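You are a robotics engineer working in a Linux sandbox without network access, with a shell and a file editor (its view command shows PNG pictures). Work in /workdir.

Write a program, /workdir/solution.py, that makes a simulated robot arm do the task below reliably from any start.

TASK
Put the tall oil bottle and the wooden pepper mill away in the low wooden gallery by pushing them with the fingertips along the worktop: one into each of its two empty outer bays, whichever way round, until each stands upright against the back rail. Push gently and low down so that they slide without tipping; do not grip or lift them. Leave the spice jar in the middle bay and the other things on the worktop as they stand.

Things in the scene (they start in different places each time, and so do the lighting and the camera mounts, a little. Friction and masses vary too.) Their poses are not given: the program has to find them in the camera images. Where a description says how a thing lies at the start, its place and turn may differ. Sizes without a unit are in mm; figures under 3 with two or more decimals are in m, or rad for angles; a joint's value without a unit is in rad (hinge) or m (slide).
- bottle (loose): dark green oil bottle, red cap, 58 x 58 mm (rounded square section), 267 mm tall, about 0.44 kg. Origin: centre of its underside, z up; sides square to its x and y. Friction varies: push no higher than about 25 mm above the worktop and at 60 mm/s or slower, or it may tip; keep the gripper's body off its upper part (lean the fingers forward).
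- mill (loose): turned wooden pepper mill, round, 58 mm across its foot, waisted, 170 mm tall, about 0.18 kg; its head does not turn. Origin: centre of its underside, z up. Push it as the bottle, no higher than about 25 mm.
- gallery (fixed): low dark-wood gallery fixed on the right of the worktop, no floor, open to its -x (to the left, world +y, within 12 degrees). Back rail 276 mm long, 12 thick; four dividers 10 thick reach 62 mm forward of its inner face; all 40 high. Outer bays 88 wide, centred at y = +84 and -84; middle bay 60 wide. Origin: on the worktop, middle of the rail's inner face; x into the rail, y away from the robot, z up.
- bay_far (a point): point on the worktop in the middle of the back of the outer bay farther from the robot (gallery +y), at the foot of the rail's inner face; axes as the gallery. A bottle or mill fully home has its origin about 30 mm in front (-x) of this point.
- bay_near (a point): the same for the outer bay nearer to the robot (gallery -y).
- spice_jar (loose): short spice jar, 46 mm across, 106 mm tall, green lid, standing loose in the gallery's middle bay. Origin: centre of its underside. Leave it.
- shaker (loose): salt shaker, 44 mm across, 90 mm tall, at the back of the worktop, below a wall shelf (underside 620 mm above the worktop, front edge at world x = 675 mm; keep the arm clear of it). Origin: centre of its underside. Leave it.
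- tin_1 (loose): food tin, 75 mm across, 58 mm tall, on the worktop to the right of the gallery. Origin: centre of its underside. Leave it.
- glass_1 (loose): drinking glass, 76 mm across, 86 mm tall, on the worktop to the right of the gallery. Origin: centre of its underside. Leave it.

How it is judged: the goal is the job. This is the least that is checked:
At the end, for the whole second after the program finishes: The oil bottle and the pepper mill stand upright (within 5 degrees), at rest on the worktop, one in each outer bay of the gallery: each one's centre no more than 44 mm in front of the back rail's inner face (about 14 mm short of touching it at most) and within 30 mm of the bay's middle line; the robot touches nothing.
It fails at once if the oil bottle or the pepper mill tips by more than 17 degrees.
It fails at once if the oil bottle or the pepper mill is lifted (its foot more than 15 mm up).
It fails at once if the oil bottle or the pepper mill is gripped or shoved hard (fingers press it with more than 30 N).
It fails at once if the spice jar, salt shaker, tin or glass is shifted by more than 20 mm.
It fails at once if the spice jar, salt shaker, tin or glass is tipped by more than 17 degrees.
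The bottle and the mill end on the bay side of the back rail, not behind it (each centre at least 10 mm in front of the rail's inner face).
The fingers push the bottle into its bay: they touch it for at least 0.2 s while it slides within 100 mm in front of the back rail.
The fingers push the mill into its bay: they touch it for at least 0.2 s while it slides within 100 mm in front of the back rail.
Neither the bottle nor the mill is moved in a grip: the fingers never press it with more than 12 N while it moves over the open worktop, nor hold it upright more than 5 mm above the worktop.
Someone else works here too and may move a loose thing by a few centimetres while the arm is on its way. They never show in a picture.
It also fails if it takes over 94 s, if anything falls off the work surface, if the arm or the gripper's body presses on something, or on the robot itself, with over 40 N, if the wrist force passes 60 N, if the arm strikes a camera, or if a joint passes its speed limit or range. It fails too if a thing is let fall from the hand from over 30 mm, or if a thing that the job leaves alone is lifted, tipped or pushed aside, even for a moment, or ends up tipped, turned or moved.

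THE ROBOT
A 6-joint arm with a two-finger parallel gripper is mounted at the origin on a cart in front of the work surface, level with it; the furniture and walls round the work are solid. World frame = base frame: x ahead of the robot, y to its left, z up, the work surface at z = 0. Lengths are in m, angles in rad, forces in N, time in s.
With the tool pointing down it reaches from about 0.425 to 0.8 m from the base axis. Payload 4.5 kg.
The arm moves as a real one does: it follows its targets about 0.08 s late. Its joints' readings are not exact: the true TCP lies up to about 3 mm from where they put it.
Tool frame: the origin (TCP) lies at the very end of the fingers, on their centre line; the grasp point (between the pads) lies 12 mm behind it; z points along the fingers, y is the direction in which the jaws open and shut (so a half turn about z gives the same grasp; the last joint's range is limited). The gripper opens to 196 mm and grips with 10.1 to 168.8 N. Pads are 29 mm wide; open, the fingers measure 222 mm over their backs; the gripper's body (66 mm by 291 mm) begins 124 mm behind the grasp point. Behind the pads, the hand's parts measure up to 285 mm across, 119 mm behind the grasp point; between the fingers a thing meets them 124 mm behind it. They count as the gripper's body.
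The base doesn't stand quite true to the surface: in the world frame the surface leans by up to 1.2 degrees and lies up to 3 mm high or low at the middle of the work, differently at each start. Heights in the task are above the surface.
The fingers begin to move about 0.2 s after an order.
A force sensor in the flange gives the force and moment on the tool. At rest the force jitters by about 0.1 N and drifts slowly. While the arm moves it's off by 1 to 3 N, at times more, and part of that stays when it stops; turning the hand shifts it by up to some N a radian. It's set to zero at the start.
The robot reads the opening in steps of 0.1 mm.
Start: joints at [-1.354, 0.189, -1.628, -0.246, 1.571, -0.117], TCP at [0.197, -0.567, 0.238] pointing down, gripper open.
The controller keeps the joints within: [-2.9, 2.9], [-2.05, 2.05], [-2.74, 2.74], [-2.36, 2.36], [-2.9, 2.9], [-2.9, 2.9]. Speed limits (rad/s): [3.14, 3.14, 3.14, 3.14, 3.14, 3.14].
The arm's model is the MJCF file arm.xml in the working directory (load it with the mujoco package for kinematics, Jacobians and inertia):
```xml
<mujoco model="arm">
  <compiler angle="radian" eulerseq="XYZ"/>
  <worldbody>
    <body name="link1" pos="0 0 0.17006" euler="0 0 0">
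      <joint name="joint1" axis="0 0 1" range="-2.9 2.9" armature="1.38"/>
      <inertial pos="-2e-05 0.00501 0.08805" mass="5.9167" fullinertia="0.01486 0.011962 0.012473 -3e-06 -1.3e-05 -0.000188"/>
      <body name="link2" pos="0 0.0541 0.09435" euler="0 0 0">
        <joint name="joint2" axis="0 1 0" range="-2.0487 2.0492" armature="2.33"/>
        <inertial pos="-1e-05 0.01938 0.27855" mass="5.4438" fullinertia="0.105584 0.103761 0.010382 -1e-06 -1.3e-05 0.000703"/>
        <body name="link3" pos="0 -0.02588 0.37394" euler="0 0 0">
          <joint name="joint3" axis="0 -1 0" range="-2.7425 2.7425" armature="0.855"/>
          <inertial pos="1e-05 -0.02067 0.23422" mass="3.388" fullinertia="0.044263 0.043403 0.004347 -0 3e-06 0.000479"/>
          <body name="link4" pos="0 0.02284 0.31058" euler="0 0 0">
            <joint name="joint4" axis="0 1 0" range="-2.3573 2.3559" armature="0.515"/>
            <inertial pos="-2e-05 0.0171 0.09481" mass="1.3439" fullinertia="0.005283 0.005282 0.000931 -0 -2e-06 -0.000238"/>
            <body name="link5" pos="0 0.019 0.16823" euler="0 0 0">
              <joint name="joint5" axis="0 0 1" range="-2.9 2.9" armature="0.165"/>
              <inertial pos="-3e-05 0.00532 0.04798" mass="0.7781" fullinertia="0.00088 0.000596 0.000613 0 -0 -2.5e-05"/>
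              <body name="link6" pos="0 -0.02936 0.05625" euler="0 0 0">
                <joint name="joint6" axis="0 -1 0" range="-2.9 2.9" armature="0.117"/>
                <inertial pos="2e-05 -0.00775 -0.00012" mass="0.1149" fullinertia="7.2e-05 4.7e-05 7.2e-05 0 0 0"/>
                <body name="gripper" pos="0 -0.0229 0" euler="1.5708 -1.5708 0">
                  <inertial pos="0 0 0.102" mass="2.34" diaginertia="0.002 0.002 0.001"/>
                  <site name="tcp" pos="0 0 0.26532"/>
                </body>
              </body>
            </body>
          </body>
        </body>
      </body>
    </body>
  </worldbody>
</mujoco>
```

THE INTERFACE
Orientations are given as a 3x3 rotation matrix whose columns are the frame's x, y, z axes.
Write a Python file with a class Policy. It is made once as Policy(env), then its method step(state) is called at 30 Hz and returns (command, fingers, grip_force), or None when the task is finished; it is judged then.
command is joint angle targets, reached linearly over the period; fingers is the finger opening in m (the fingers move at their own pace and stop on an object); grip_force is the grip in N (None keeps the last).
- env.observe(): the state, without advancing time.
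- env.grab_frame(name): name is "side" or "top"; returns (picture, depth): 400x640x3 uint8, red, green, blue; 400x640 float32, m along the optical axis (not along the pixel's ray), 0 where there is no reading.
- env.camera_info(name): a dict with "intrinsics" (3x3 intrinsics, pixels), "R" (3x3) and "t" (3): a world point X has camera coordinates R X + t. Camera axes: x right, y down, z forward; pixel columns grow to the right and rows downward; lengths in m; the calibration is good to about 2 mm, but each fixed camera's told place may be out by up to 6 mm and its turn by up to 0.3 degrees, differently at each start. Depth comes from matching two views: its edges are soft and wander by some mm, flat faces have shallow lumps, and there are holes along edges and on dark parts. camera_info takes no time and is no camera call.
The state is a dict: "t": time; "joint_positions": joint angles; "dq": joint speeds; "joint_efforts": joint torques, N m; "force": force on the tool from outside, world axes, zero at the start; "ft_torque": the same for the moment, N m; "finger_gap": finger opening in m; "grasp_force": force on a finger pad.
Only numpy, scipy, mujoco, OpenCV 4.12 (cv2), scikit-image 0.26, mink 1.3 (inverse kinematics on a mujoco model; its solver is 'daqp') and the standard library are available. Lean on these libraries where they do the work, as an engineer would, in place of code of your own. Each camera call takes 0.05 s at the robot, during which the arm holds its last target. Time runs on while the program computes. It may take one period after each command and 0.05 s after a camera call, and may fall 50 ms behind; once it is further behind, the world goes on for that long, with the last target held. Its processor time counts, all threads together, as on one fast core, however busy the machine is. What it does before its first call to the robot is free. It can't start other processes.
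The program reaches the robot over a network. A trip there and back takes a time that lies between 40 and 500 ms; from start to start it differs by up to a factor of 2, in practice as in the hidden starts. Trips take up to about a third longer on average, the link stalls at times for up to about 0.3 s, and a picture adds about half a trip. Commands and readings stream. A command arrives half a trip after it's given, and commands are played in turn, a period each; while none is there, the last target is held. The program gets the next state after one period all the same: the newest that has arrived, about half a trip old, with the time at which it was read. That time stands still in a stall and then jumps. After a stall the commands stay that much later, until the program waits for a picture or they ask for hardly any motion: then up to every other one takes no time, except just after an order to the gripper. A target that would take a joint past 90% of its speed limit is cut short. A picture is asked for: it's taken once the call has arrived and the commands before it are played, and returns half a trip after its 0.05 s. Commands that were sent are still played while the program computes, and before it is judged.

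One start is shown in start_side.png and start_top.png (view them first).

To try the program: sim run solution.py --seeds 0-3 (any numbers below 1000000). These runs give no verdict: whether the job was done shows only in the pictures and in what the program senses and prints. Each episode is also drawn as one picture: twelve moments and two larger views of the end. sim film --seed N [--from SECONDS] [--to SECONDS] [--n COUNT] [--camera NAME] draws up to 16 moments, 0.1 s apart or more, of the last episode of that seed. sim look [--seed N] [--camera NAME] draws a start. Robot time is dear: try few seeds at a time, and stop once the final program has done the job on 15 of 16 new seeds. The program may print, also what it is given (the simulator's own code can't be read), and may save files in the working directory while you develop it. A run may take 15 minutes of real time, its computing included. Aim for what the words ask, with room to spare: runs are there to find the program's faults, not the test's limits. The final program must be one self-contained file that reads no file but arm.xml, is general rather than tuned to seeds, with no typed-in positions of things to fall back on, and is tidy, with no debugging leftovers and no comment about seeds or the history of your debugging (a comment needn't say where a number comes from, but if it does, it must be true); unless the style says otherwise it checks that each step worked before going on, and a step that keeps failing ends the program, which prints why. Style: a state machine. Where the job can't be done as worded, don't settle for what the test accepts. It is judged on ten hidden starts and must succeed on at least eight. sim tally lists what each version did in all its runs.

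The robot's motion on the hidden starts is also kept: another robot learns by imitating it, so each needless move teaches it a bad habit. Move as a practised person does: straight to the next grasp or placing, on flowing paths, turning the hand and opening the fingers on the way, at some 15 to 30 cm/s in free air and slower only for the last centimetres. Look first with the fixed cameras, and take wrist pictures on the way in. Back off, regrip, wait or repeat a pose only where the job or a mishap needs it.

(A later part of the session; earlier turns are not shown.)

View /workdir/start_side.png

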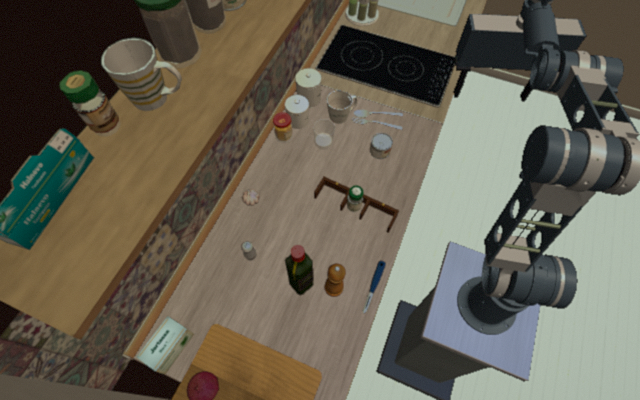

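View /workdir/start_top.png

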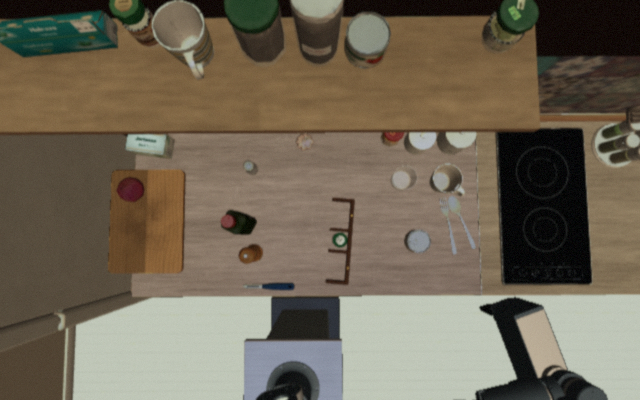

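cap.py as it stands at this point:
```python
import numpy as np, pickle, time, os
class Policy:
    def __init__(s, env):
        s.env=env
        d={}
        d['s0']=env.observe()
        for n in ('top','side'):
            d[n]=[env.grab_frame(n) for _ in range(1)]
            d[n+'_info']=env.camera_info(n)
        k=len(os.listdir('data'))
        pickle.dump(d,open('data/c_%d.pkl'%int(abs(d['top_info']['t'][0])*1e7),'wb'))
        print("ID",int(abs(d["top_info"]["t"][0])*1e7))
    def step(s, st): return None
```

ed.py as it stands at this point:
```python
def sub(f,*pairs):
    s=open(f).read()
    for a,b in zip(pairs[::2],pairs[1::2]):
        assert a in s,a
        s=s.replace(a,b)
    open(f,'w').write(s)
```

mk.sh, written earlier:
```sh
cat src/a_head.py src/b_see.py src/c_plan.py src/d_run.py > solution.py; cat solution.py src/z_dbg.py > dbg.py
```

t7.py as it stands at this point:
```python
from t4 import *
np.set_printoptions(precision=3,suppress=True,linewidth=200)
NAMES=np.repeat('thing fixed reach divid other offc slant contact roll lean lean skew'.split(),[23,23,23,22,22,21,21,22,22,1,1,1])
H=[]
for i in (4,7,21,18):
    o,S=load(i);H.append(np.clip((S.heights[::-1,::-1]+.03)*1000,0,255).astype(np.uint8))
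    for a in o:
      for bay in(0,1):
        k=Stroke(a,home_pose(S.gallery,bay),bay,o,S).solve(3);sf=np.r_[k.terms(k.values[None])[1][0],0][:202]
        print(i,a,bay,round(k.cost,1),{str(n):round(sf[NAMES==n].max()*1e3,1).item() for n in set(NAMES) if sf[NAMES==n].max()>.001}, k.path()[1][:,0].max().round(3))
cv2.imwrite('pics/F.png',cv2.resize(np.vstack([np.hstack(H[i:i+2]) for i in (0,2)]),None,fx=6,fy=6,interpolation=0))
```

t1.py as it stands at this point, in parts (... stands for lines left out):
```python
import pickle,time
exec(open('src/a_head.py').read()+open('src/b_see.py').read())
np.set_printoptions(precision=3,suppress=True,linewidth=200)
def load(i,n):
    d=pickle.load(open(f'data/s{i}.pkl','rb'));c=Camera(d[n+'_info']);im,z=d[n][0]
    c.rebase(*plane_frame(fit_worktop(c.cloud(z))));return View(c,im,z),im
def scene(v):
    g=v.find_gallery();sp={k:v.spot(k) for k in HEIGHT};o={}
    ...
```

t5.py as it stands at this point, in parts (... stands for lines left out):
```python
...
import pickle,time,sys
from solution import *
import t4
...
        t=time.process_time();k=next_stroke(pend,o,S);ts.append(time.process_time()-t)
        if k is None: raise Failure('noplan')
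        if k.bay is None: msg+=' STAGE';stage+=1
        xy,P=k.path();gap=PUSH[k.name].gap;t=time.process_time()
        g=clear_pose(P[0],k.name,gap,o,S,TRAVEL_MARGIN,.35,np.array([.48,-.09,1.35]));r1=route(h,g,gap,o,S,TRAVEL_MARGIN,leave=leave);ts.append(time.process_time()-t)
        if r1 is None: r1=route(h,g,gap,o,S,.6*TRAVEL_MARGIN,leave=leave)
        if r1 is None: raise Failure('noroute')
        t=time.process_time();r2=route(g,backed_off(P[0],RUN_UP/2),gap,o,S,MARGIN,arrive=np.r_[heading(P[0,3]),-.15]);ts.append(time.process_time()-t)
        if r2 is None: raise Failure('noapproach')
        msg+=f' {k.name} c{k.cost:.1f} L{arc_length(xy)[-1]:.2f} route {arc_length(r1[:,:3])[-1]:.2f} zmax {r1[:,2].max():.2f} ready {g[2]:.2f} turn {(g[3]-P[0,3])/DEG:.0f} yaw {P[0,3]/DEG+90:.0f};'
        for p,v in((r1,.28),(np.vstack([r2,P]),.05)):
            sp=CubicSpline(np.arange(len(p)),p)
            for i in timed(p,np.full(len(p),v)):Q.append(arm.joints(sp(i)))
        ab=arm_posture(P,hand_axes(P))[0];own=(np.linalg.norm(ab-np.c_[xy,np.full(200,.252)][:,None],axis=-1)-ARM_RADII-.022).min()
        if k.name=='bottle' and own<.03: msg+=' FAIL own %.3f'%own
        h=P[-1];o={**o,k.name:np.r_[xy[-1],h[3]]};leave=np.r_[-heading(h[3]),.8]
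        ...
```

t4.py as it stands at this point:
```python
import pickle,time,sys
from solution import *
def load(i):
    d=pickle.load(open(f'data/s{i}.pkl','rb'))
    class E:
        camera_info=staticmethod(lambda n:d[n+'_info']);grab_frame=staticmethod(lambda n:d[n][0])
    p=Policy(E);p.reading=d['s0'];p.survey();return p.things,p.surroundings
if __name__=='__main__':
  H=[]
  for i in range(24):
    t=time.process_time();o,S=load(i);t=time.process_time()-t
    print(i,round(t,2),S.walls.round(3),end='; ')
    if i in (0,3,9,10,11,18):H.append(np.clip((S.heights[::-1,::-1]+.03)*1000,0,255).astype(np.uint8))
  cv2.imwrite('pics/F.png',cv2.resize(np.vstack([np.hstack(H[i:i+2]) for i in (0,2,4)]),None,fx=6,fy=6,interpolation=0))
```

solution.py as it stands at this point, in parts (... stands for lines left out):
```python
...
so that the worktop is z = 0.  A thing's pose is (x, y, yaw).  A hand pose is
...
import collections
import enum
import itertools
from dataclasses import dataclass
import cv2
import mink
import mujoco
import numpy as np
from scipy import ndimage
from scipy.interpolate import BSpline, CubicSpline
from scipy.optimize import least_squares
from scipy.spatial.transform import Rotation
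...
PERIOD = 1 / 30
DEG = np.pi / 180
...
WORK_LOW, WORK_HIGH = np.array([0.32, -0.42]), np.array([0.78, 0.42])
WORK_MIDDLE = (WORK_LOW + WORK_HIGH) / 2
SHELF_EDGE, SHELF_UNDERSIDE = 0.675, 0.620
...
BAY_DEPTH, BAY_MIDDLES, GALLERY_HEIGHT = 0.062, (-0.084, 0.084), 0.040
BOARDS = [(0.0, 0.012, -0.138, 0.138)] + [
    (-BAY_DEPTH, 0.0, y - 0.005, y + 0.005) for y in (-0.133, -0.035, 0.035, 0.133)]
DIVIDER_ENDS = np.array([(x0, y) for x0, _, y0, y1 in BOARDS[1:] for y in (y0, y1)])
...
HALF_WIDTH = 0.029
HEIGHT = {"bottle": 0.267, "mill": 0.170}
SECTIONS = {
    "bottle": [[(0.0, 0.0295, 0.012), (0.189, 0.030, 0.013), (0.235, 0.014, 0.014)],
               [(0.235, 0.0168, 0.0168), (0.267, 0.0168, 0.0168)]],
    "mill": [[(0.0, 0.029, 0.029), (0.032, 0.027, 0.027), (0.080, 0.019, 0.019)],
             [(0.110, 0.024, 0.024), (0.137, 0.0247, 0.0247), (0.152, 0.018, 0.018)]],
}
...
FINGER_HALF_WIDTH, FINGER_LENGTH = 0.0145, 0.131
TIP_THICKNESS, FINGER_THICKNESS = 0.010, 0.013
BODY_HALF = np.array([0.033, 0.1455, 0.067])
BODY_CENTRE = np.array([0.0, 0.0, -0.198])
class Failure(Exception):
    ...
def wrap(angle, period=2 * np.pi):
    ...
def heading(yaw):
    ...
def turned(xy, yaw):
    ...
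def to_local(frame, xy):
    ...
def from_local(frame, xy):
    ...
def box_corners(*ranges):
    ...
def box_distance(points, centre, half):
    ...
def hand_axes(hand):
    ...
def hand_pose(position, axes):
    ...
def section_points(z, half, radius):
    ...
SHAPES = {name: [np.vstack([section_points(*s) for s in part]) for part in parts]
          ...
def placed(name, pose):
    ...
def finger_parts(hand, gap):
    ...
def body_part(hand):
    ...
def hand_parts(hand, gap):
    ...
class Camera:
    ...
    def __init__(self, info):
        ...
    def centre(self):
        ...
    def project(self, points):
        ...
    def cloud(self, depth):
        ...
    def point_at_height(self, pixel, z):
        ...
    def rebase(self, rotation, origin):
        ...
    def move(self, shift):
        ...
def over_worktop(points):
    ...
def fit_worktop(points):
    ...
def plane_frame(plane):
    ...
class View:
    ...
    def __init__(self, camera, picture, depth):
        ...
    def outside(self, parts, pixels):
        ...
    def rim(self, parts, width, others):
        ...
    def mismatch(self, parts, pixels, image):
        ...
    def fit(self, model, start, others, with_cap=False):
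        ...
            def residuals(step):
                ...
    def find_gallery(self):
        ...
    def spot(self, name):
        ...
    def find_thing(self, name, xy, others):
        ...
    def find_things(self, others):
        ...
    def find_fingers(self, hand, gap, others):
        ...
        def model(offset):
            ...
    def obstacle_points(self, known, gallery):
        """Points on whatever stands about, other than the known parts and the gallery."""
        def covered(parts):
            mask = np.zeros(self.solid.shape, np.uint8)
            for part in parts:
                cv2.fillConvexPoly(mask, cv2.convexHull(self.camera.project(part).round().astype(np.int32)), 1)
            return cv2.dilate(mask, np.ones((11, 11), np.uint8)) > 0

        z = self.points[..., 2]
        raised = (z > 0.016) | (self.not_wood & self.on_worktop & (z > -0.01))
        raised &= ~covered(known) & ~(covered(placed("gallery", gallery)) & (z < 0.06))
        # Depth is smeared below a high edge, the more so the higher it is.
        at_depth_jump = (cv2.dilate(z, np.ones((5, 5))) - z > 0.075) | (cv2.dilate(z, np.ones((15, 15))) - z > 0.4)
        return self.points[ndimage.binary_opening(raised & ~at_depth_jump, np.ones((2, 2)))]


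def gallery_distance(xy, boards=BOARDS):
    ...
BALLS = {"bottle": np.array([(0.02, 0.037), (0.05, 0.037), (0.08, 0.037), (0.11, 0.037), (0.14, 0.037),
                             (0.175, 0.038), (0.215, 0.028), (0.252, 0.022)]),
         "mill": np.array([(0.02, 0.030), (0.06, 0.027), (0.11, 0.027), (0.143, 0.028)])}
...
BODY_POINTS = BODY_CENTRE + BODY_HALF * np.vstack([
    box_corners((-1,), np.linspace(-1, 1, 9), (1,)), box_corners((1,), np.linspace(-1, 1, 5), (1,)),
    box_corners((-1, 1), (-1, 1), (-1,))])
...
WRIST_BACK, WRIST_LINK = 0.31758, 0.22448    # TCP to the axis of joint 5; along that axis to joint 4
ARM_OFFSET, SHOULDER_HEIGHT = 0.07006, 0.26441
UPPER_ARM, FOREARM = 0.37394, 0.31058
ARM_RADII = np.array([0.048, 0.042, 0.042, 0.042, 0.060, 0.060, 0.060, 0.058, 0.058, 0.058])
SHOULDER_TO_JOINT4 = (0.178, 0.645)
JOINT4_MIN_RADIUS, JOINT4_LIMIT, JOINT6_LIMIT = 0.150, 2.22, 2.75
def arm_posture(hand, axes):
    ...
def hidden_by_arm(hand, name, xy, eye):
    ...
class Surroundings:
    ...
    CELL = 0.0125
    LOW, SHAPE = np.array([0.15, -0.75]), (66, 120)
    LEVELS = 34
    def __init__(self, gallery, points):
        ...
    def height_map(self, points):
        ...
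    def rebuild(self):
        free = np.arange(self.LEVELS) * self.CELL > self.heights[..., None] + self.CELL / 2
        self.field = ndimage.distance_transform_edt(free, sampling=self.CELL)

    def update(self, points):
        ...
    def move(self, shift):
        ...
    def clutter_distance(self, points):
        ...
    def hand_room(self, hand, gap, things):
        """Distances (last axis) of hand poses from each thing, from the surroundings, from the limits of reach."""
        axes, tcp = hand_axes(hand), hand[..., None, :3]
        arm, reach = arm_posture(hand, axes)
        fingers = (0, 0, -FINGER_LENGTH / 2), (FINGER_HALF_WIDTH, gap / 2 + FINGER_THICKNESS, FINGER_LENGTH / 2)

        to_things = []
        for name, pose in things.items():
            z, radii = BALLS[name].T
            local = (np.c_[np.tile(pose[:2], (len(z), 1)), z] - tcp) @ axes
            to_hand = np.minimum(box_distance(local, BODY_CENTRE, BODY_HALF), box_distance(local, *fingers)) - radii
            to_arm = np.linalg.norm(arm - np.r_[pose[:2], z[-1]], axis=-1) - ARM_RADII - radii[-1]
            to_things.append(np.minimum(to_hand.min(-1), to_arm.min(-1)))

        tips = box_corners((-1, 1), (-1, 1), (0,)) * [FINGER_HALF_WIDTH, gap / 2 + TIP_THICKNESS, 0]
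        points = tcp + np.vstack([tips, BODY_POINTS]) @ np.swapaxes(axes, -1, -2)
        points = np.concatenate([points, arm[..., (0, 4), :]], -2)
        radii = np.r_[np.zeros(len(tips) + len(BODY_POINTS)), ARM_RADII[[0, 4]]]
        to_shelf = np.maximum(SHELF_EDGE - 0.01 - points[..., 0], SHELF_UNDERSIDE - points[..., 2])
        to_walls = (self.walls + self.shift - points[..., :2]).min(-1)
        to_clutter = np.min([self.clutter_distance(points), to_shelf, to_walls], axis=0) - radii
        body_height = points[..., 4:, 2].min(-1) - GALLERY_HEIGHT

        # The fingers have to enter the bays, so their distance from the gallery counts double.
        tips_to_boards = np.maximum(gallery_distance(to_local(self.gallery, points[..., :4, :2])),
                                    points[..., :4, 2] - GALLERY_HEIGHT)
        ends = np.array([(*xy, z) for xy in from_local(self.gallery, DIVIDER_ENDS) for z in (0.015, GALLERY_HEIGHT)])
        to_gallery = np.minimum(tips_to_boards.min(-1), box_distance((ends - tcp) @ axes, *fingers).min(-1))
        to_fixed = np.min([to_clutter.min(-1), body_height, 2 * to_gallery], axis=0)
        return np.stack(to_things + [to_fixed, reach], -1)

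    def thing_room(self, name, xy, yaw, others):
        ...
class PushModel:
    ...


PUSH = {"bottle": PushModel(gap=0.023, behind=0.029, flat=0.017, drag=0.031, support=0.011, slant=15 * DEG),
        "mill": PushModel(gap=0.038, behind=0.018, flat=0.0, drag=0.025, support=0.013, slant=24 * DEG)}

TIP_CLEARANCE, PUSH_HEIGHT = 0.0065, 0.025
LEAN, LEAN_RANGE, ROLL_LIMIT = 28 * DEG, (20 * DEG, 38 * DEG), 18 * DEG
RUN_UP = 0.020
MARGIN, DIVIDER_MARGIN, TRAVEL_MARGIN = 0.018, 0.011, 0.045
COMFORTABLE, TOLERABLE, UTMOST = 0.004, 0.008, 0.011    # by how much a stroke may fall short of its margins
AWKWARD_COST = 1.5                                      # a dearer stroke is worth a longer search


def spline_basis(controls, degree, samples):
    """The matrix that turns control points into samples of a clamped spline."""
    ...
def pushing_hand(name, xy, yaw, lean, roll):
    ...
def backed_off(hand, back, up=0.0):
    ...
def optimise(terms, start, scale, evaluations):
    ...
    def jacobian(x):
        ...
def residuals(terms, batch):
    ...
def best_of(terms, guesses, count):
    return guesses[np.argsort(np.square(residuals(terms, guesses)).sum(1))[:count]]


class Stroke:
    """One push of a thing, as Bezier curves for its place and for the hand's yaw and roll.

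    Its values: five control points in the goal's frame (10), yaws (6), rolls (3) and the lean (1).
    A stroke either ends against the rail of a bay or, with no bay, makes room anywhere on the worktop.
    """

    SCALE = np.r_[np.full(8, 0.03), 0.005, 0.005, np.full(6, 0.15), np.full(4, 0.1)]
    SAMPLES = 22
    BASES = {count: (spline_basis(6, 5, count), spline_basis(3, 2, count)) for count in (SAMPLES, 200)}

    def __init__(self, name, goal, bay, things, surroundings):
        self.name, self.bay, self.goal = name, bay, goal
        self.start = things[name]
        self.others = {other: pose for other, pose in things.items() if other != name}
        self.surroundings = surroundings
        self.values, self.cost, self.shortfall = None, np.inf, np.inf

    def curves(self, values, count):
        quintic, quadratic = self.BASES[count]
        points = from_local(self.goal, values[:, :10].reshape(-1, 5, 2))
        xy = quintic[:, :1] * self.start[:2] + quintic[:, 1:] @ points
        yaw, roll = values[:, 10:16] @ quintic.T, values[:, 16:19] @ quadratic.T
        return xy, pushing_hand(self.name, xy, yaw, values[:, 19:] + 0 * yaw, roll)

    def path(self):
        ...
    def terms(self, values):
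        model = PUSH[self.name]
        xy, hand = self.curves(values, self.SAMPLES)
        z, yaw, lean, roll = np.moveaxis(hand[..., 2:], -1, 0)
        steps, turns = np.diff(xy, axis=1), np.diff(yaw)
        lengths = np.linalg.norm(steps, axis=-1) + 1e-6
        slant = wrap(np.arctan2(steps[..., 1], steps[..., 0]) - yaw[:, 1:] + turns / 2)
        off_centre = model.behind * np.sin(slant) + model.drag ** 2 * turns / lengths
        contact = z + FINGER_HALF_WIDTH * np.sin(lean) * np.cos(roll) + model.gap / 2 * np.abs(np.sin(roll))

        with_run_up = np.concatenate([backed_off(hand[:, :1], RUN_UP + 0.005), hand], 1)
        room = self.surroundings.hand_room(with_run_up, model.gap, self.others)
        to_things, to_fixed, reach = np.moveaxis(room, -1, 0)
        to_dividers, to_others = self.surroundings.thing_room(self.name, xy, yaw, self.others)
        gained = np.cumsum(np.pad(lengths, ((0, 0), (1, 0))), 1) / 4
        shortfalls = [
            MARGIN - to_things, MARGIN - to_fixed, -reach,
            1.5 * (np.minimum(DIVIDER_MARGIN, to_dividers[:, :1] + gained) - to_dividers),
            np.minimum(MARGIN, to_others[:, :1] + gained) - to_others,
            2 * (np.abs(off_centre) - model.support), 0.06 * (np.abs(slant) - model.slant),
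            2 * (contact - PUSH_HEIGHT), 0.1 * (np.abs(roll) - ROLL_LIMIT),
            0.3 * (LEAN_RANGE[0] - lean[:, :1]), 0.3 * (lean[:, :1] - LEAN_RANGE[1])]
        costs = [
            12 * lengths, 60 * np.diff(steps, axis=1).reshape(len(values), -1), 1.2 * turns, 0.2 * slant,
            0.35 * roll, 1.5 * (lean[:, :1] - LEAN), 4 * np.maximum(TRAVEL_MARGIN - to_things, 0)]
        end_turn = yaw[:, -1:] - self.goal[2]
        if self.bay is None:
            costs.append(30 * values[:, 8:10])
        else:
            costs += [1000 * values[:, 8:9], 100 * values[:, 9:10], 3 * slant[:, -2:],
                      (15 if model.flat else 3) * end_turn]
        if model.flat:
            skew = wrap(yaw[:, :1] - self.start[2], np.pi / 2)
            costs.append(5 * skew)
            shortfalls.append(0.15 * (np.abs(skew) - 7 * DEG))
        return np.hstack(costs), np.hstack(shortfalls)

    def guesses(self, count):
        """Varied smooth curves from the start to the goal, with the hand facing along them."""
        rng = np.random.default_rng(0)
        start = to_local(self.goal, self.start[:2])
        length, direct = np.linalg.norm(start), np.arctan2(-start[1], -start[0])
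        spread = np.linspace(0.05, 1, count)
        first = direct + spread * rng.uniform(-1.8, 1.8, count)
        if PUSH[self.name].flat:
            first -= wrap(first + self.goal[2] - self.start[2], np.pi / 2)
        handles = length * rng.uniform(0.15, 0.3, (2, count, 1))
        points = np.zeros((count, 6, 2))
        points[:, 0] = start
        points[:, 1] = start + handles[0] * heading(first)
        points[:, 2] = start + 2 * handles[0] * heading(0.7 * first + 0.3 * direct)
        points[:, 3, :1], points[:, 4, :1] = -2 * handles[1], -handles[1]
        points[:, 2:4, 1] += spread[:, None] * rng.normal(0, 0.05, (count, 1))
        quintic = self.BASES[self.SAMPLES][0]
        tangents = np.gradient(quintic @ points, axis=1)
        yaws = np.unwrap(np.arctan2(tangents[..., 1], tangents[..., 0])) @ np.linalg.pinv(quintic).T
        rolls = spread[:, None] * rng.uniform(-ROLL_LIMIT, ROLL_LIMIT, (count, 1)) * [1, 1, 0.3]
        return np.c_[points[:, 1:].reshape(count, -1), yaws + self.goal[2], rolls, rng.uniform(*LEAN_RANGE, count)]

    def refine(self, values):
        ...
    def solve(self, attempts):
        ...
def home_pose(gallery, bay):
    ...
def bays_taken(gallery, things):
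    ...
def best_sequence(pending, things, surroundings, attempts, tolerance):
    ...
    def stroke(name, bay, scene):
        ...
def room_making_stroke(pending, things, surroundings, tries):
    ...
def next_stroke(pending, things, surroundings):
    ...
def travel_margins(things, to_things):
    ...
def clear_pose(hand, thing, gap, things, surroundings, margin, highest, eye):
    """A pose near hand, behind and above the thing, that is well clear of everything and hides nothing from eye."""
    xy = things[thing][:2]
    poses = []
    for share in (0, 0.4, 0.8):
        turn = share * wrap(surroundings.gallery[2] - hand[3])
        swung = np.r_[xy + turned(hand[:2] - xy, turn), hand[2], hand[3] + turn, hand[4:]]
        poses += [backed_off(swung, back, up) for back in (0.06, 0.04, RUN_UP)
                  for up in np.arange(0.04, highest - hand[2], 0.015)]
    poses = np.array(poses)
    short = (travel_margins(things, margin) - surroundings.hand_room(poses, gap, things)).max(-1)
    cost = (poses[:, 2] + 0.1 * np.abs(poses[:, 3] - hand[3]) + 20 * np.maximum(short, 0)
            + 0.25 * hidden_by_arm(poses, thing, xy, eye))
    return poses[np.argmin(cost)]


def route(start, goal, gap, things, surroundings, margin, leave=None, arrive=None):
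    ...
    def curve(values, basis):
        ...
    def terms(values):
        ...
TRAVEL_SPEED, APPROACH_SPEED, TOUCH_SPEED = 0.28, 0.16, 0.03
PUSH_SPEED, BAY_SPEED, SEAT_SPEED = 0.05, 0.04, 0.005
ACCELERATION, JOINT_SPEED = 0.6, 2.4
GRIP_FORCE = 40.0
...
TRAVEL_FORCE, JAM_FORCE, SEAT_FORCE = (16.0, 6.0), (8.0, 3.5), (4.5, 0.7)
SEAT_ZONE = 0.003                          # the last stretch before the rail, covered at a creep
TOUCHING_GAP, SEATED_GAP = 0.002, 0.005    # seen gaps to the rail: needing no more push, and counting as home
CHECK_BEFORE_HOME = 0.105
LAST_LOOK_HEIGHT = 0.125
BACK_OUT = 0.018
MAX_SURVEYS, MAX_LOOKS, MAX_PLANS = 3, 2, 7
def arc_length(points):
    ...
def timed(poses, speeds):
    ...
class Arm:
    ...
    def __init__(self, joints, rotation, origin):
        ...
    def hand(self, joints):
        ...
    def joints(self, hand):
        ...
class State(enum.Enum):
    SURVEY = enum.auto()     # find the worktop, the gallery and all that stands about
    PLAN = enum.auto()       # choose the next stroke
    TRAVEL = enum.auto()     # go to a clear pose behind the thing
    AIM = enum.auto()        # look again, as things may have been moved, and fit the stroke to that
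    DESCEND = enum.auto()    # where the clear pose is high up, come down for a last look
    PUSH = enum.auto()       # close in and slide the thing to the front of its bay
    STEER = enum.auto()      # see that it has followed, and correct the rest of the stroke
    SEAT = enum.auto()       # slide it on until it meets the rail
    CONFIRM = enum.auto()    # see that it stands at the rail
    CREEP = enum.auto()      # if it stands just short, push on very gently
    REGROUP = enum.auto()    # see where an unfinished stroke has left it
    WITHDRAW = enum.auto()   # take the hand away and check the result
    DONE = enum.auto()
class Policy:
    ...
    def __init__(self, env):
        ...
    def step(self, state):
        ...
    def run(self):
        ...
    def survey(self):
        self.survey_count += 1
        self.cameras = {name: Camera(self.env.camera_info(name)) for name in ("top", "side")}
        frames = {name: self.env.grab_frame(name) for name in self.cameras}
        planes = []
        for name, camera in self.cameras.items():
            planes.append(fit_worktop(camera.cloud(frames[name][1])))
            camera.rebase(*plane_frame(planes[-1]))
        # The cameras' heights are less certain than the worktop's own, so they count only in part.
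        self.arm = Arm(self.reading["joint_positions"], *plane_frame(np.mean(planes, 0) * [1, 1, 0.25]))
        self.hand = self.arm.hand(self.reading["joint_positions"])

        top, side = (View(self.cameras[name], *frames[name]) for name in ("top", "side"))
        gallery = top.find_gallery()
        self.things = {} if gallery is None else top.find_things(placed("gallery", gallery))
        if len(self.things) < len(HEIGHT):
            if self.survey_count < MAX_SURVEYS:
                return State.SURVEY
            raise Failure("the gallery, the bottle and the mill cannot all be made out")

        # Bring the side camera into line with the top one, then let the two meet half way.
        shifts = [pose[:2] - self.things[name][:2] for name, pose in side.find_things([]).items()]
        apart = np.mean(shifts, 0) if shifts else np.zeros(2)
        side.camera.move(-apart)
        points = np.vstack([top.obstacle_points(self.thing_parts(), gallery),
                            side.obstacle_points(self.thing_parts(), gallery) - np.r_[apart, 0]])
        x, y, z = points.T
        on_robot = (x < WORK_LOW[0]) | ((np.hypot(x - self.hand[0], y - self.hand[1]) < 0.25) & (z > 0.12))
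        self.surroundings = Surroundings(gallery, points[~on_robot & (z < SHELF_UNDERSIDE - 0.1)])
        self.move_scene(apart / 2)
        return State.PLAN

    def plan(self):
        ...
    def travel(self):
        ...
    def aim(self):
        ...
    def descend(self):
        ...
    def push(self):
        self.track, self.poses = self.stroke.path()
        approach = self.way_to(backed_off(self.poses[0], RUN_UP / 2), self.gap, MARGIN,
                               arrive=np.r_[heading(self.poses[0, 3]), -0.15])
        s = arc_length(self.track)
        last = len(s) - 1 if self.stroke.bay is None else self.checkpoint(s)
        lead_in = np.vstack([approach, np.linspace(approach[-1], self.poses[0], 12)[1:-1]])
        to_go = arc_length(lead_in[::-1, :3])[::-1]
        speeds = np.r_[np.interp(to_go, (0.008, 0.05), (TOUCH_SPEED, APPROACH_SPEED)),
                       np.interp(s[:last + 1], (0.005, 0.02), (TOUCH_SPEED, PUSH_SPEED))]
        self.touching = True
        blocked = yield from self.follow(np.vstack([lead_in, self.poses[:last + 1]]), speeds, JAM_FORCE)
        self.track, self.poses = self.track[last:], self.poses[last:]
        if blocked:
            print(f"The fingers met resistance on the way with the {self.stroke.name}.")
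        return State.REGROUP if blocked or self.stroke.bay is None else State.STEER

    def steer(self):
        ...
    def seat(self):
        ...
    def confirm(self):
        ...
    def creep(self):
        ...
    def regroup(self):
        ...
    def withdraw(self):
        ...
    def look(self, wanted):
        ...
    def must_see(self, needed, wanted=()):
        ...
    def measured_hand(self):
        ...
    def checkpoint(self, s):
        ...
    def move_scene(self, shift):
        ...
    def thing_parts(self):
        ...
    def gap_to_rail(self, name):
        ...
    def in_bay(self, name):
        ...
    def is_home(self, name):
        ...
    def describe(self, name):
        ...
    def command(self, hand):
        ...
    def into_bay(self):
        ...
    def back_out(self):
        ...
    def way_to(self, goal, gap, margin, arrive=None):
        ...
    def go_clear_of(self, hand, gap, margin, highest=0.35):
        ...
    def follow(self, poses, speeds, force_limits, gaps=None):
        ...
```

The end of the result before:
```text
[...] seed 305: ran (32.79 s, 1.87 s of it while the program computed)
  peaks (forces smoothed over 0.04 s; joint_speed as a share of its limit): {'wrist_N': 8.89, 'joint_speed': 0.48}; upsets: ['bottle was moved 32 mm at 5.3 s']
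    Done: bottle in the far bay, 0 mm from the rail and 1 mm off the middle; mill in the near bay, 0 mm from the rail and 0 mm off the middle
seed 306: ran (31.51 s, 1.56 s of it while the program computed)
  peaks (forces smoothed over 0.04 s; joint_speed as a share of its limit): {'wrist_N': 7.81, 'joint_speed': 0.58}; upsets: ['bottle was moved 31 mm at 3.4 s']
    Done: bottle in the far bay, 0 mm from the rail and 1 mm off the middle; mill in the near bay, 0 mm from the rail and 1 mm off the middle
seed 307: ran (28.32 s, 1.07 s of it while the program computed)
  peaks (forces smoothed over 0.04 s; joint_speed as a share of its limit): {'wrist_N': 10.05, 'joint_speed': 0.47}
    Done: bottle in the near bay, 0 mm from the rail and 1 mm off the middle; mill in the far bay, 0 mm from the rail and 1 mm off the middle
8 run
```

```bash
cd /workdir; export OMP_NUM_THREADS=1 OPENBLAS_NUM_THREADS=1; sim run cap.py --seeds 300 > log.txt; mv data/c_$(grep ID log.txt | awk '{print $NF}').pkl data/s24.pkl; sed -i 's/for i in (4,7,21,18):/for i in (24,):/; s/^cv2.imwrite.*/print({k:(p,to_local(S.gallery,p[:2])) for k,p in o.items()},S.gallery,S.walls);d=pickle.load(open("data\/s24.pkl","rb"));cv2.imwrite("pics\/F.png",np.vstack([cv2.resize(H[0],(720,396),interpolation=0)[...,None].repeat(3,2),cv2.resize(d["top"][0][0][100:320,120:480,::-1],None,fx=2,fy=2)]))/' t7.py; python t7.py
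```

View /workdir/pics/F.png

```text
24 bottle 0 9.1 {'fixed': 18.0} 0.696
24 bottle 1 8.2 {'fixed': 18.0} 0.695
24 mill 0 1.2 {} 0.422
24 mill 1 1.6 {} 0.573
{'bottle': (array([ 0.693,  0.026, -0.059]), array([-0.35 ,  0.175])), 'mill': (array([0.421, 0.156, 0.   ]), array([-0.452, -0.108]))} [ 0.483 -0.304 -1.671] [0.885 0.609]
```

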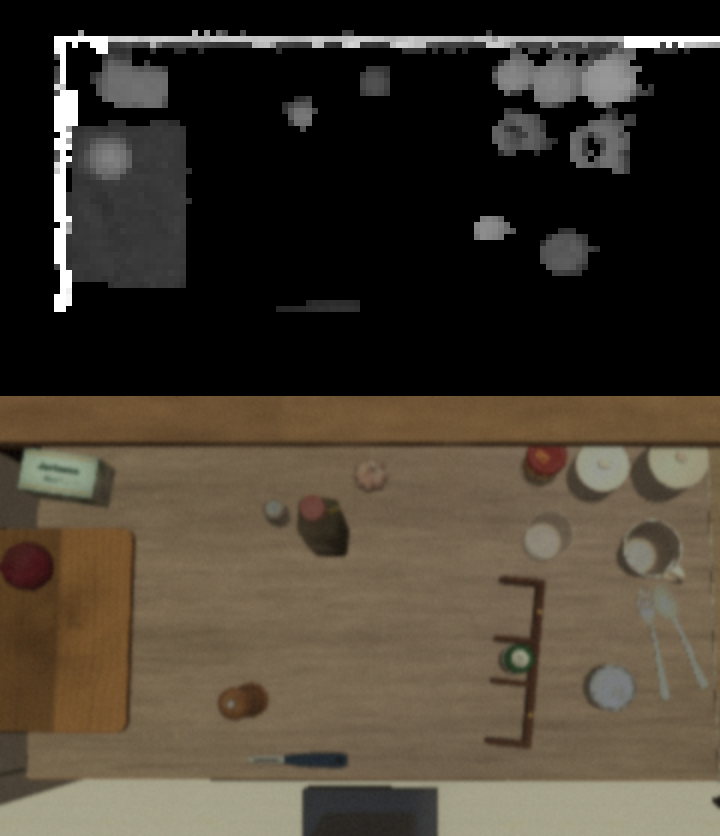

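```bash
cd /workdir; export OMP_NUM_THREADS=1 OPENBLAS_NUM_THREADS=1; cp -r src src_v2; python - <<'E'
from ed import sub
sub('src/b_see.py',
'''        # Depth is smeared below a high edge, the more so the higher it is.
        at_depth_jump = (cv2.dilate(z, np.ones((5, 5))) - z > 0.075) | (cv2.dilate(z, np.ones((15, 15))) - z > 0.4)
        return self.points[ndimage.binary_opening(raised & ~at_depth_jump, np.ones((2, 2)))]
''','''        # Depth is smeared below an edge, and widely so below one as high as the shelf's.
        smeared = (cv2.dilate(z, np.ones((5, 5))) - z > 0.075) | (cv2.dilate(z, np.ones((15, 15))) - z > 0.4)
        return self.points[ndimage.binary_opening(raised & ~smeared, np.ones((2, 2)))]

    def misses(self, points):
        """Which of the points this view cannot show, being outside it or behind something high."""
        blocked = cv2.dilate(self.points[..., 2], np.ones((17, 17))) > 0.4
        u, v = np.round(self.camera.project(points)).T
        return ndimage.map_coordinates(blocked.astype(np.uint8), (v, u), order=0, cval=1) > 0
''')
sub('src/d_run.py',
'''        points = np.vstack([top.obstacle_points(self.thing_parts(), gallery),
                            side.obstacle_points(self.thing_parts(), gallery) - np.r_[apart, 0]])
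''','''        from_side = side.obstacle_points(self.thing_parts(), gallery) - np.r_[apart, 0]
        points = np.vstack([top.obstacle_points(self.thing_parts(), gallery), from_side[top.misses(from_side)]])
''',
'''        approach = self.way_to(backed_off(self.poses[0], RUN_UP / 2), self.gap, MARGIN,
                               arrive=np.r_[heading(self.poses[0, 3]), -0.15])
''','''        slope = np.interp(self.stroke.run_up, RUN_UP, (2.5, 0.15))
        approach = self.way_to(backed_off(self.poses[0], RUN_UP[0]), self.gap, MARGIN,
                               arrive=np.r_[heading(self.poses[0, 3]), -slope])
''')
sub('src/c_plan.py',
"        self.field = ndimage.distance_transform_edt(free, sampling=self.CELL)\n",
'''        depth = ndimage.distance_transform_cdt(~free, "taxicab") - 1
        self.field = np.where(free, ndimage.distance_transform_edt(free), -depth) * self.CELL
''',
'''        tips = box_corners((-1, 1), (-1, 1), (0,)) * [FINGER_HALF_WIDTH, gap / 2 + TIP_THICKNESS, 0]
        points = tcp + np.vstack([tips, BODY_POINTS]) @ np.swapaxes(axes, -1, -2)
''','''        tips = box_corners((-1, 1), (-1, 1), (0,)) * [FINGER_HALF_WIDTH, gap / 2 + TIP_THICKNESS, 0]
        shafts = box_corners((-1,), (-1, 1), (-0.03, -0.06, -0.09)) * [*fingers[1][:2], 1]
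        points = tcp + np.vstack([tips, shafts, BODY_POINTS]) @ np.swapaxes(axes, -1, -2)
''',
"np.zeros(len(tips) + len(BODY_POINTS))","np.zeros(points.shape[-2] - 2)",
"body_height = points[..., 4:, 2].min(-1)","body_height = points[..., len(tips) + len(shafts):, 2].min(-1)",
"RUN_UP = 0.020\n","RUN_UP = (0.009, 0.025)    # the least and the usual free way behind the point of contact\n",
"yaws (6), rolls (3) and the lean (1).","yaws (6), rolls (3), lean, run-up.",
"np.full(6, 0.15), np.full(4, 0.1)]","np.full(6, 0.15), np.full(4, 0.1), 0.01]",
"values[:, 19:] + 0 * yaw","values[:, 19:20] + 0 * yaw",
"    def curves(self","    @property\n    def run_up(self):\n        return self.values[20]\n\n    def curves(self",
"        with_run_up = np.concatenate([backed_off(hand[:, :1], RUN_UP + 0.005), hand], 1)\n","        run_up = values[:, 20:]\n        with_run_up = np.concatenate([backed_off(hand[:, :1], run_up[..., None]), hand], 1)\n",
"0.3 * (lean[:, :1] - LEAN_RANGE[1])]","0.3 * (lean[:, :1] - LEAN_RANGE[1]), 4 * (RUN_UP[0] - run_up)]",
"0.35 * roll, 1.5 * (lean[:, :1] - LEAN), 4 * np.maximum(TRAVEL_MARGIN - to_things, 0)]","0.35 * roll, 1.5 * (lean[:, :1] - LEAN), 50 * (run_up - RUN_UP[1]),\n            4 * np.maximum(TRAVEL_MARGIN - to_things, 0)]",
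"        return np.c_[points[:, 1:].reshape(count, -1), yaws + self.goal[2], rolls, rng.uniform(*LEAN_RANGE, count)]","        return np.c_[points[:, 1:].reshape(count, -1), yaws + self.goal[2], rolls,\n                     rng.uniform(*LEAN_RANGE, count), np.full(count, RUN_UP[1])]",
"for back in (0.06, 0.04, RUN_UP)","for back in (0.06, 0.04, 0.02, RUN_UP[0])",
"short = (travel_margins(things, margin) - surroundings.hand_room(poses, gap, things)).max(-1)","weights = np.r_[np.ones(len(things)), 2, 2]\n    short = (weights * (travel_margins(things, margin) - surroundings.hand_room(poses, gap, things))).max(-1)")
sub('t5.py',"backed_off(P[0],RUN_UP/2),gap,o,S,MARGIN,arrive=np.r_[heading(P[0,3]),-.15]","backed_off(P[0],RUN_UP[0]),gap,o,S,MARGIN,arrive=np.r_[heading(P[0,3]),-np.interp(k.run_up,RUN_UP,(2.5,.15))]","it%24","it%25","c{k.cost:.1f}","c{k.cost:.1f} s{k.shortfall*1e3:.0f} ru{k.run_up*1e3:.0f}")
sub('t7.py',"lean lean skew'.split(),[23,23,23,22,22,21,21,22,22,1,1,1]","lean lean runup skew'.split(),[23,23,23,22,22,21,21,22,22,1,1,1,1]","[:202]","[:203]")
sub('t4.py',"(0,3,9,10,11,18)","(0,3,9,10,19,21)")
E
sh mk.sh; awk 'length>120{print FILENAME": "FNR}' solution.py; python t7.py;  python t4.py; python t5.py 0 25 > l0 & for s in 14 15 3; do python t5.py $s 75 > l$s & done; wait; cat l0 l14 l15 l3| cut -c1-230
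```

View /workdir/pics/F.png

```text
24 bottle 0 8.6 {'fixed': 11.6, 'skew': 7.7} 0.695
24 bottle 1 7.5 {'fixed': 11.5, 'skew': 7.9} 0.689
24 mill 0 1.2 {} 0.422
24 mill 1 1.6 {} 0.573
{'bottle': (array([ 0.693,  0.026, -0.059]), array([-0.35 ,  0.175])), 'mill': (array([0.421, 0.156, 0.   ]), array([-0.452, -0.108]))} [ 0.483 -0.304 -1.671] [0.885 0.609]
0 0.32 [0.888 0.609]; 1 0.24 [0.884 0.614]; 2 0.26 [0.889 0.61 ]; 3 0.36 [0.887 0.608]; 4 0.34 [0.881 0.613]; 5 0.34 [0.884 0.608]; 6 0.32 [0.887 0.608]; 7 0.36 [0.886 0.611]; 8 0.34 [0.886 0.603]; 9 0.32 [0.889 0.61 ]; 10 0.32 [0.887 0.612]; 11 0.33 [0.876 0.605]; 12 0.37 [0.884 0.615]; 13 0.39 [0.894 0.612]; 14 0.37 [0.885 0.617]; 15 0.39 [0.888 0.612]; 16 0.41 [0.882 0.61 ]; 17 0.41 [0.881 0.614]; 18 0.43 [0.89  0.617]; 19 0.38 [0.889 0.615]; 20 0.31 [0.884 0.603]; 21 0.27 [0.893 0.609]; 22 0.31 [0.884 0.607]; 23 0.24 [0.884 0.607]; 0  bottle c0.4 s0 ru25 L0.16 route 0.68 zmax 0.24 ready 0.08 turn 0 yaw 63; mill c0.8 s-4 ru25 L0.34 route 0.62 zmax 0.22 ready 0.05 turn 0 yaw -5; [0.59 0.1  0.11 0.03 0.15 0.09] dq 1.15 [1.35 0.84 2.64 2.19 1.62 2.28]
1  bottle c0.9 s0 ru25 L0.31 route 1.04 zmax 0.33 ready 0.06 turn 0 yaw 27; mill c0.8 s-3 ru25 L0.33 route 0.55 zmax 0.13 ready 0.05 turn 0 yaw -7; [0.81 0.15 0.15 0.06 0.2  0.13] dq 1.64 [1.35 0.78 2.65 2.04 1.6  2.23]
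2  bottle c0.2 s-4 ru25 L0.18 route 0.94 zmax 0.24 ready 0.05 turn 0 yaw -9; mill c0.3 s-2 ru25 L0.22 route 0.53 zmax 0.19 ready 0.05 turn 0 yaw 6; [0.67 0.12 0.13 0.03 0.18 0.18] dq 1.01 [1.35 0.74 2.43 1.23 1.57 2.1 ]
3  mill c0.3 s-0 ru25 L0.18 route 0.77 zmax 0.24 ready 0.05 turn 0 yaw -29; bottle c1.3 s0 ru25 L0.42 route 0.70 zmax 0.19 ready 0.06 turn 27 yaw -32; [0.48 0.09 0.09 0.07 0.14 0.08] dq 1.61 [1.35 0.95 2.65 1.76 1.57 2.59]
4  mill c0.5 s0 ru25 L0.21 route 0.78 zmax 0.24 ready 0.20 turn 19 yaw -56; bottle c1.2 s1 ru25 L0.38 route 0.57 zmax 0.22 ready 0.05 turn 0 yaw 33; [0.83 0.12 0.13 0.08 0.2  0.13] dq 1.00 [1.35 0.84 2.35 1.52 1.57 2.65]
5  bottle c0.3 s0 ru24 L0.18 route 0.91 zmax 0.30 ready 0.09 turn -6 yaw 11; mill c0.8 s-3 ru25 L0.34 route 0.58 zmax 0.20 ready 0.05 turn 0 yaw -8; [0.91 0.15 0.12 0.06 0.24 0.18] dq 0.85 [1.35 0.57 2.64 1.57 1.57 2.41]
6  mill c0.2 s-1 ru25 L0.18 route 0.73 zmax 0.24 ready 0.11 turn 0 yaw -15; bottle c1.4 s-0 ru25 L0.44 route 0.56 zmax 0.10 ready 0.05 turn 0 yaw 32; [0.75 0.15 0.11 0.05 0.12 0.08] dq 1.11 [1.35 0.68 2.63 1.71 1.57 2.08]
7  bottle c4.3 s5 ru25 L0.16 route 0.98 zmax 0.35 ready 0.06 turn 0 yaw 5; mill c0.5 s-3 ru25 L0.26 route 0.42 zmax 0.14 ready 0.05 turn 0 yaw 8; [0.79 0.15 0.16 0.06 0.16 0.16] dq 1.40 [1.35 0.83 2.59 2.22 1.62 1.85]
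8  bottle c1.0 s0 ru25 L0.32 route 0.95 zmax 0.34 ready 0.09 turn 44 yaw -49; mill c1.2 s-4 ru25 L0.41 route 0.65 zmax 0.22 ready 0.05 turn 0 yaw 21; [0.75 0.12 0.17 0.05 0.19 0.13] dq 1.31 [1.35 0.69 2.65 1.87 1.57 2.42]
9  bottle c2.8 s3 ru25 L0.19 route 0.80 zmax 0.32 ready 0.19 turn 55 yaw -63; mill c0.7 s0 ru25 L0.29 route 0.51 zmax 0.22 ready 0.06 turn 0 yaw 38; [0.75 0.16 0.15 0.08 0.16 0.12] dq 1.50 [1.35 0.79 2.65 2.05 1.57 2.5 ]
10  mill c1.2 s0 ru25 L0.35 route 0.99 zmax 0.26 ready 0.05 turn 0 yaw -18; bottle c0.9 s0 ru25 L0.35 route 0.72 zmax 0.23 ready 0.05 turn 0 yaw 31; [0.99 0.14 0.13 0.1  0.21 0.12] dq 1.02 [1.35 0.67 2.59 1.45 1.57 2.2 ]
11  bottle c1.8 s1 ru25 L0.42 route 1.08 zmax 0.29 ready 0.06 turn 14 yaw -45; mill c0.8 s-5 ru25 L0.34 route 0.49 zmax 0.13 ready 0.05 turn 0 yaw -2; [0.69 0.17 0.18 0.05 0.2  0.12] dq 1.34 [1.35 0.87 2.65 1.48 1.57 2.75]
12  bottle c0.8 s1 ru21 L0.26 route 0.86 zmax 0.26 ready 0.09 turn 0 yaw -34; mill c1.1 s0 ru25 L0.37 route 0.54 zmax 0.10 ready 0.05 turn 9 yaw -18; [0.73 0.24 0.11 0.07 0.18 0.12] dq 1.22 [1.35 0.84 2.64 1.6  1.6  2.46]
13  mill c0.6 s0 ru25 L0.26 route 0.96 zmax 0.25 ready 0.06 turn 0 yaw -10; bottle c0.8 s-3 ru25 L0.34 route 0.64 zmax 0.19 ready 0.05 turn 0 yaw 10; [0.61 0.09 0.16 0.05 0.23 0.17] dq 0.88 [1.35 0.76 2.39 1.34 1.57 2.1 ]
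14  mill c0.6 s0 ru25 L0.26 route 1.00 zmax 0.25 ready 0.05 turn 10 yaw -16; bottle c0.7 s-1 ru25 L0.32 route 0.65 zmax 0.24 ready 0.05 turn 0 yaw 5; [0.9  0.1  0.1  0.1  0.18 0.16] dq 1.09 [1.35 0.86 2.65 1.61 1.58 2.25]
15  mill c0.6 s0 ru25 L0.27 route 0.95 zmax 0.25 ready 0.06 turn 0 yaw -5; bottle c1.2 s0 ru25 L0.39 route 0.79 zmax 0.22 ready 0.05 turn 0 yaw 56; [0.83 0.09 0.1  0.08 0.08 0.12] dq 1.02 [1.35 0.78 2.64 1.69 1.57 1.96]
16  mill c0.2 s0 ru25 L0.16 route 0.87 zmax 0.24 ready 0.06 turn 0 yaw -20; bottle c0.7 s-0 ru25 L0.32 route 0.65 zmax 0.23 ready 0.05 turn 0 yaw -2; [0.69 0.1  0.11 0.05 0.2  0.14] dq 1.06 [1.35 0.62 2.65 1.51 1.57 2.32]
17  bottle c0.4 s0 ru25 L0.14 route 0.82 zmax 0.27 ready 0.09 turn 17 yaw -45; mill c1.2 s-1 ru25 L0.40 route 0.60 zmax 0.22 ready 0.05 turn 0 yaw 21; [0.63 0.14 0.16 0.07 0.18 0.13] dq 1.16 [1.35 0.67 2.65 1.72 1.57 2.32]
18  bottle c2.2 s1 ru23 L0.37 route 1.01 zmax 0.35 ready 0.05 turn -29 yaw 62; mill c1.1 s-4 ru25 L0.39 route 0.62 zmax 0.22 ready 0.05 turn 0 yaw -20; [0.98 0.16 0.14 0.05 0.16 0.11] dq 1.34 [1.35 0.87 2.63 2.22 1.7  2.39]
19  bottle c0.5 s-0 ru25 L0.26 route 1.01 zmax 0.24 ready 0.05 turn 0 yaw 36; mill c0.4 s0 ru25 L0.23 route 0.40 zmax 0.08 ready 0.06 turn 0 yaw -9; [0.84 0.14 0.11 0.19 0.13 0.19] dq 1.03 [1.35 0.9  2.37 1.2  1.57 2.25]
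20  mill c0.4 s0 ru25 L0.23 route 0.89 zmax 0.32 ready 0.06 turn 0 yaw -13; bottle c0.5 s0 ru25 L0.24 route 0.45 zmax 0.09 ready 0.05 turn 0 yaw 4; [0.7  0.13 0.17 0.2  0.16 0.16] dq 1.59 [1.35 0.7  2.65 1.7  1.57 2.32]
21  bottle c1.2 s2 ru25 L0.14 route 0.93 zmax 0.25 ready 0.06 turn 1 yaw -10; mill c0.3 s-4 ru25 L0.21 route 0.50 zmax 0.20 ready 0.05 turn 0 yaw -9; [0.58 0.12 0.19 0.04 0.19 0.18] dq 1.05 [1.35 0.79 2.34 1.26 1.57 2.22]
22  bottle c0.5 s0 ru25 L0.14 route 0.98 zmax 0.34 ready 0.06 turn 0 yaw -41; mill c0.1 s-1 ru25 L0.09 route 0.31 zmax 0.11 ready 0.05 turn 0 yaw -7; [0.84 0.16 0.16 0.06 0.21 0.14] dq 2.20 [1.35 0.74 2.62 2.02 1.59 2.64]
23  bottle c1.0 s0 ru25 L0.31 route 0.84 zmax 0.31 ready 0.10 turn 0 yaw 57; mill c1.1 s0 ru25 L0.37 route 0.59 zmax 0.22 ready 0.05 turn 16 yaw -29; [0.86 0.15 0.16 0.1  0.22 0.11] dq 1.52 [1.35 0.84 2.64 2.22 1.57 2.49]
24  mill c1.2 s-6 ru25 L0.42 route 0.98 zmax 0.25 ready 0.05 turn 0 yaw -2; bottle c6.7 s11 ru9 L0.34 route 0.51 zmax 0.13 ready 0.10 turn 0 yaw 5; [15.64  0.13  0.14  2.62  0.14  0.14] dq 0.97 [1.35 0.81 2.61 1.75 1.57 2.29]
bad 0 stage 0
21  STAGE mill c0.1 s-4 ru25 L0.10 route 0.94 zmax 0.25 ready 0.05 turn 0 yaw -32; bottle c1.6 s2 ru25 L0.15 route 0.19 zmax 0.05 ready 0.05 turn 0 yaw -11; mill c0.1 s0 ru25 L0.12 route 0.38 zmax 0.11 ready 0.05 turn 0 yaw 12; [1
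bad 0 stage 1
9  STAGE bottle c0.6 s1 ru25 L0.09 route 0.92 zmax 0.33 ready 0.08 turn 25 yaw -57; mill c2.0 s3 ru25 L0.31 route 0.52 zmax 0.23 ready 0.05 turn 0 yaw 40; bottle c0.1 s0 ru25 L0.13 route 0.35 zmax 0.10 ready 0.05 turn 0 yaw 5; [8.
bad 0 stage 1
0  FAIL noplan{'bottle': (array([-0.15, -0.18]), -7), 'mill': (array([-0.137, -0.026]), 11)} [15.62] dq 0.00 [1.35 0.19 1.63 0.25 1.57 0.12]
1  STAGE mill c0.2 s0 ru25 L0.10 route 0.86 zmax 0.25 ready 0.06 turn 0 yaw -28; bottle c1.4 s2 ru25 L0.15 route 0.24 zmax 0.08 ready 0.05 turn 0 yaw -17; mill c0.2 s0 ru25 L0.16 route 0.38 zmax 0.12 ready 0.05 turn 0 yaw -1; [9.1
14  bottle c6.3 s5 ru25 L0.13 route 0.90 zmax 0.28 ready 0.05 turn 18 yaw -36; mill c0.4 s0 ru25 L0.23 route 0.48 zmax 0.21 ready 0.06 turn 0 yaw -12; [1.91 0.08 0.1  0.04 0.14 0.12] dq 2.22 [1.35 0.79 2.65 2.   1.57 2.27]
15  STAGE mill c0.8 s1 ru25 L0.12 route 0.75 zmax 0.24 ready 0.05 turn -27 yaw 58; bottle c2.4 s3 ru19 L0.28 route 0.59 zmax 0.17 ready 0.06 turn 0 yaw -81; mill c0.2 s-3 ru25 L0.17 route 0.31 zmax 0.10 ready 0.05 turn 0 yaw 6; [9
22  STAGE mill c0.4 s0 ru25 L0.10 route 0.90 zmax 0.27 ready 0.06 turn 0 yaw 48; bottle c0.6 s1 ru24 L0.14 route 0.18 zmax 0.11 ready 0.11 turn 0 yaw -54; mill c1.9 s3 ru18 L0.20 route 0.39 zmax 0.12 ready 0.12 turn 3 yaw -0; [10.
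39  mill c1.2 s1 ru25 L0.23 route 0.87 zmax 0.24 ready 0.06 turn 0 yaw -11; FAIL noroute{'bottle': (array([-0.144,  0.19 ]), -4), 'mill': (array([-0.194,  0.051]), -8)} [0.77 0.16 0.22 0.09 1.23] dq 1.00 [1.35 0.53 2.65 1.59 1.59 
52  STAGE mill c0.2 s0 ru25 L0.10 route 0.76 zmax 0.24 ready 0.05 turn -24 yaw 51; bottle c1.2 s1 ru25 L0.25 route 0.37 zmax 0.12 ready 0.05 turn 33 yaw -51; mill c0.1 s0 ru25 L0.07 route 0.21 zmax 0.06 ready 0.05 turn 0 yaw -3; [
bad 2 stage 4
```

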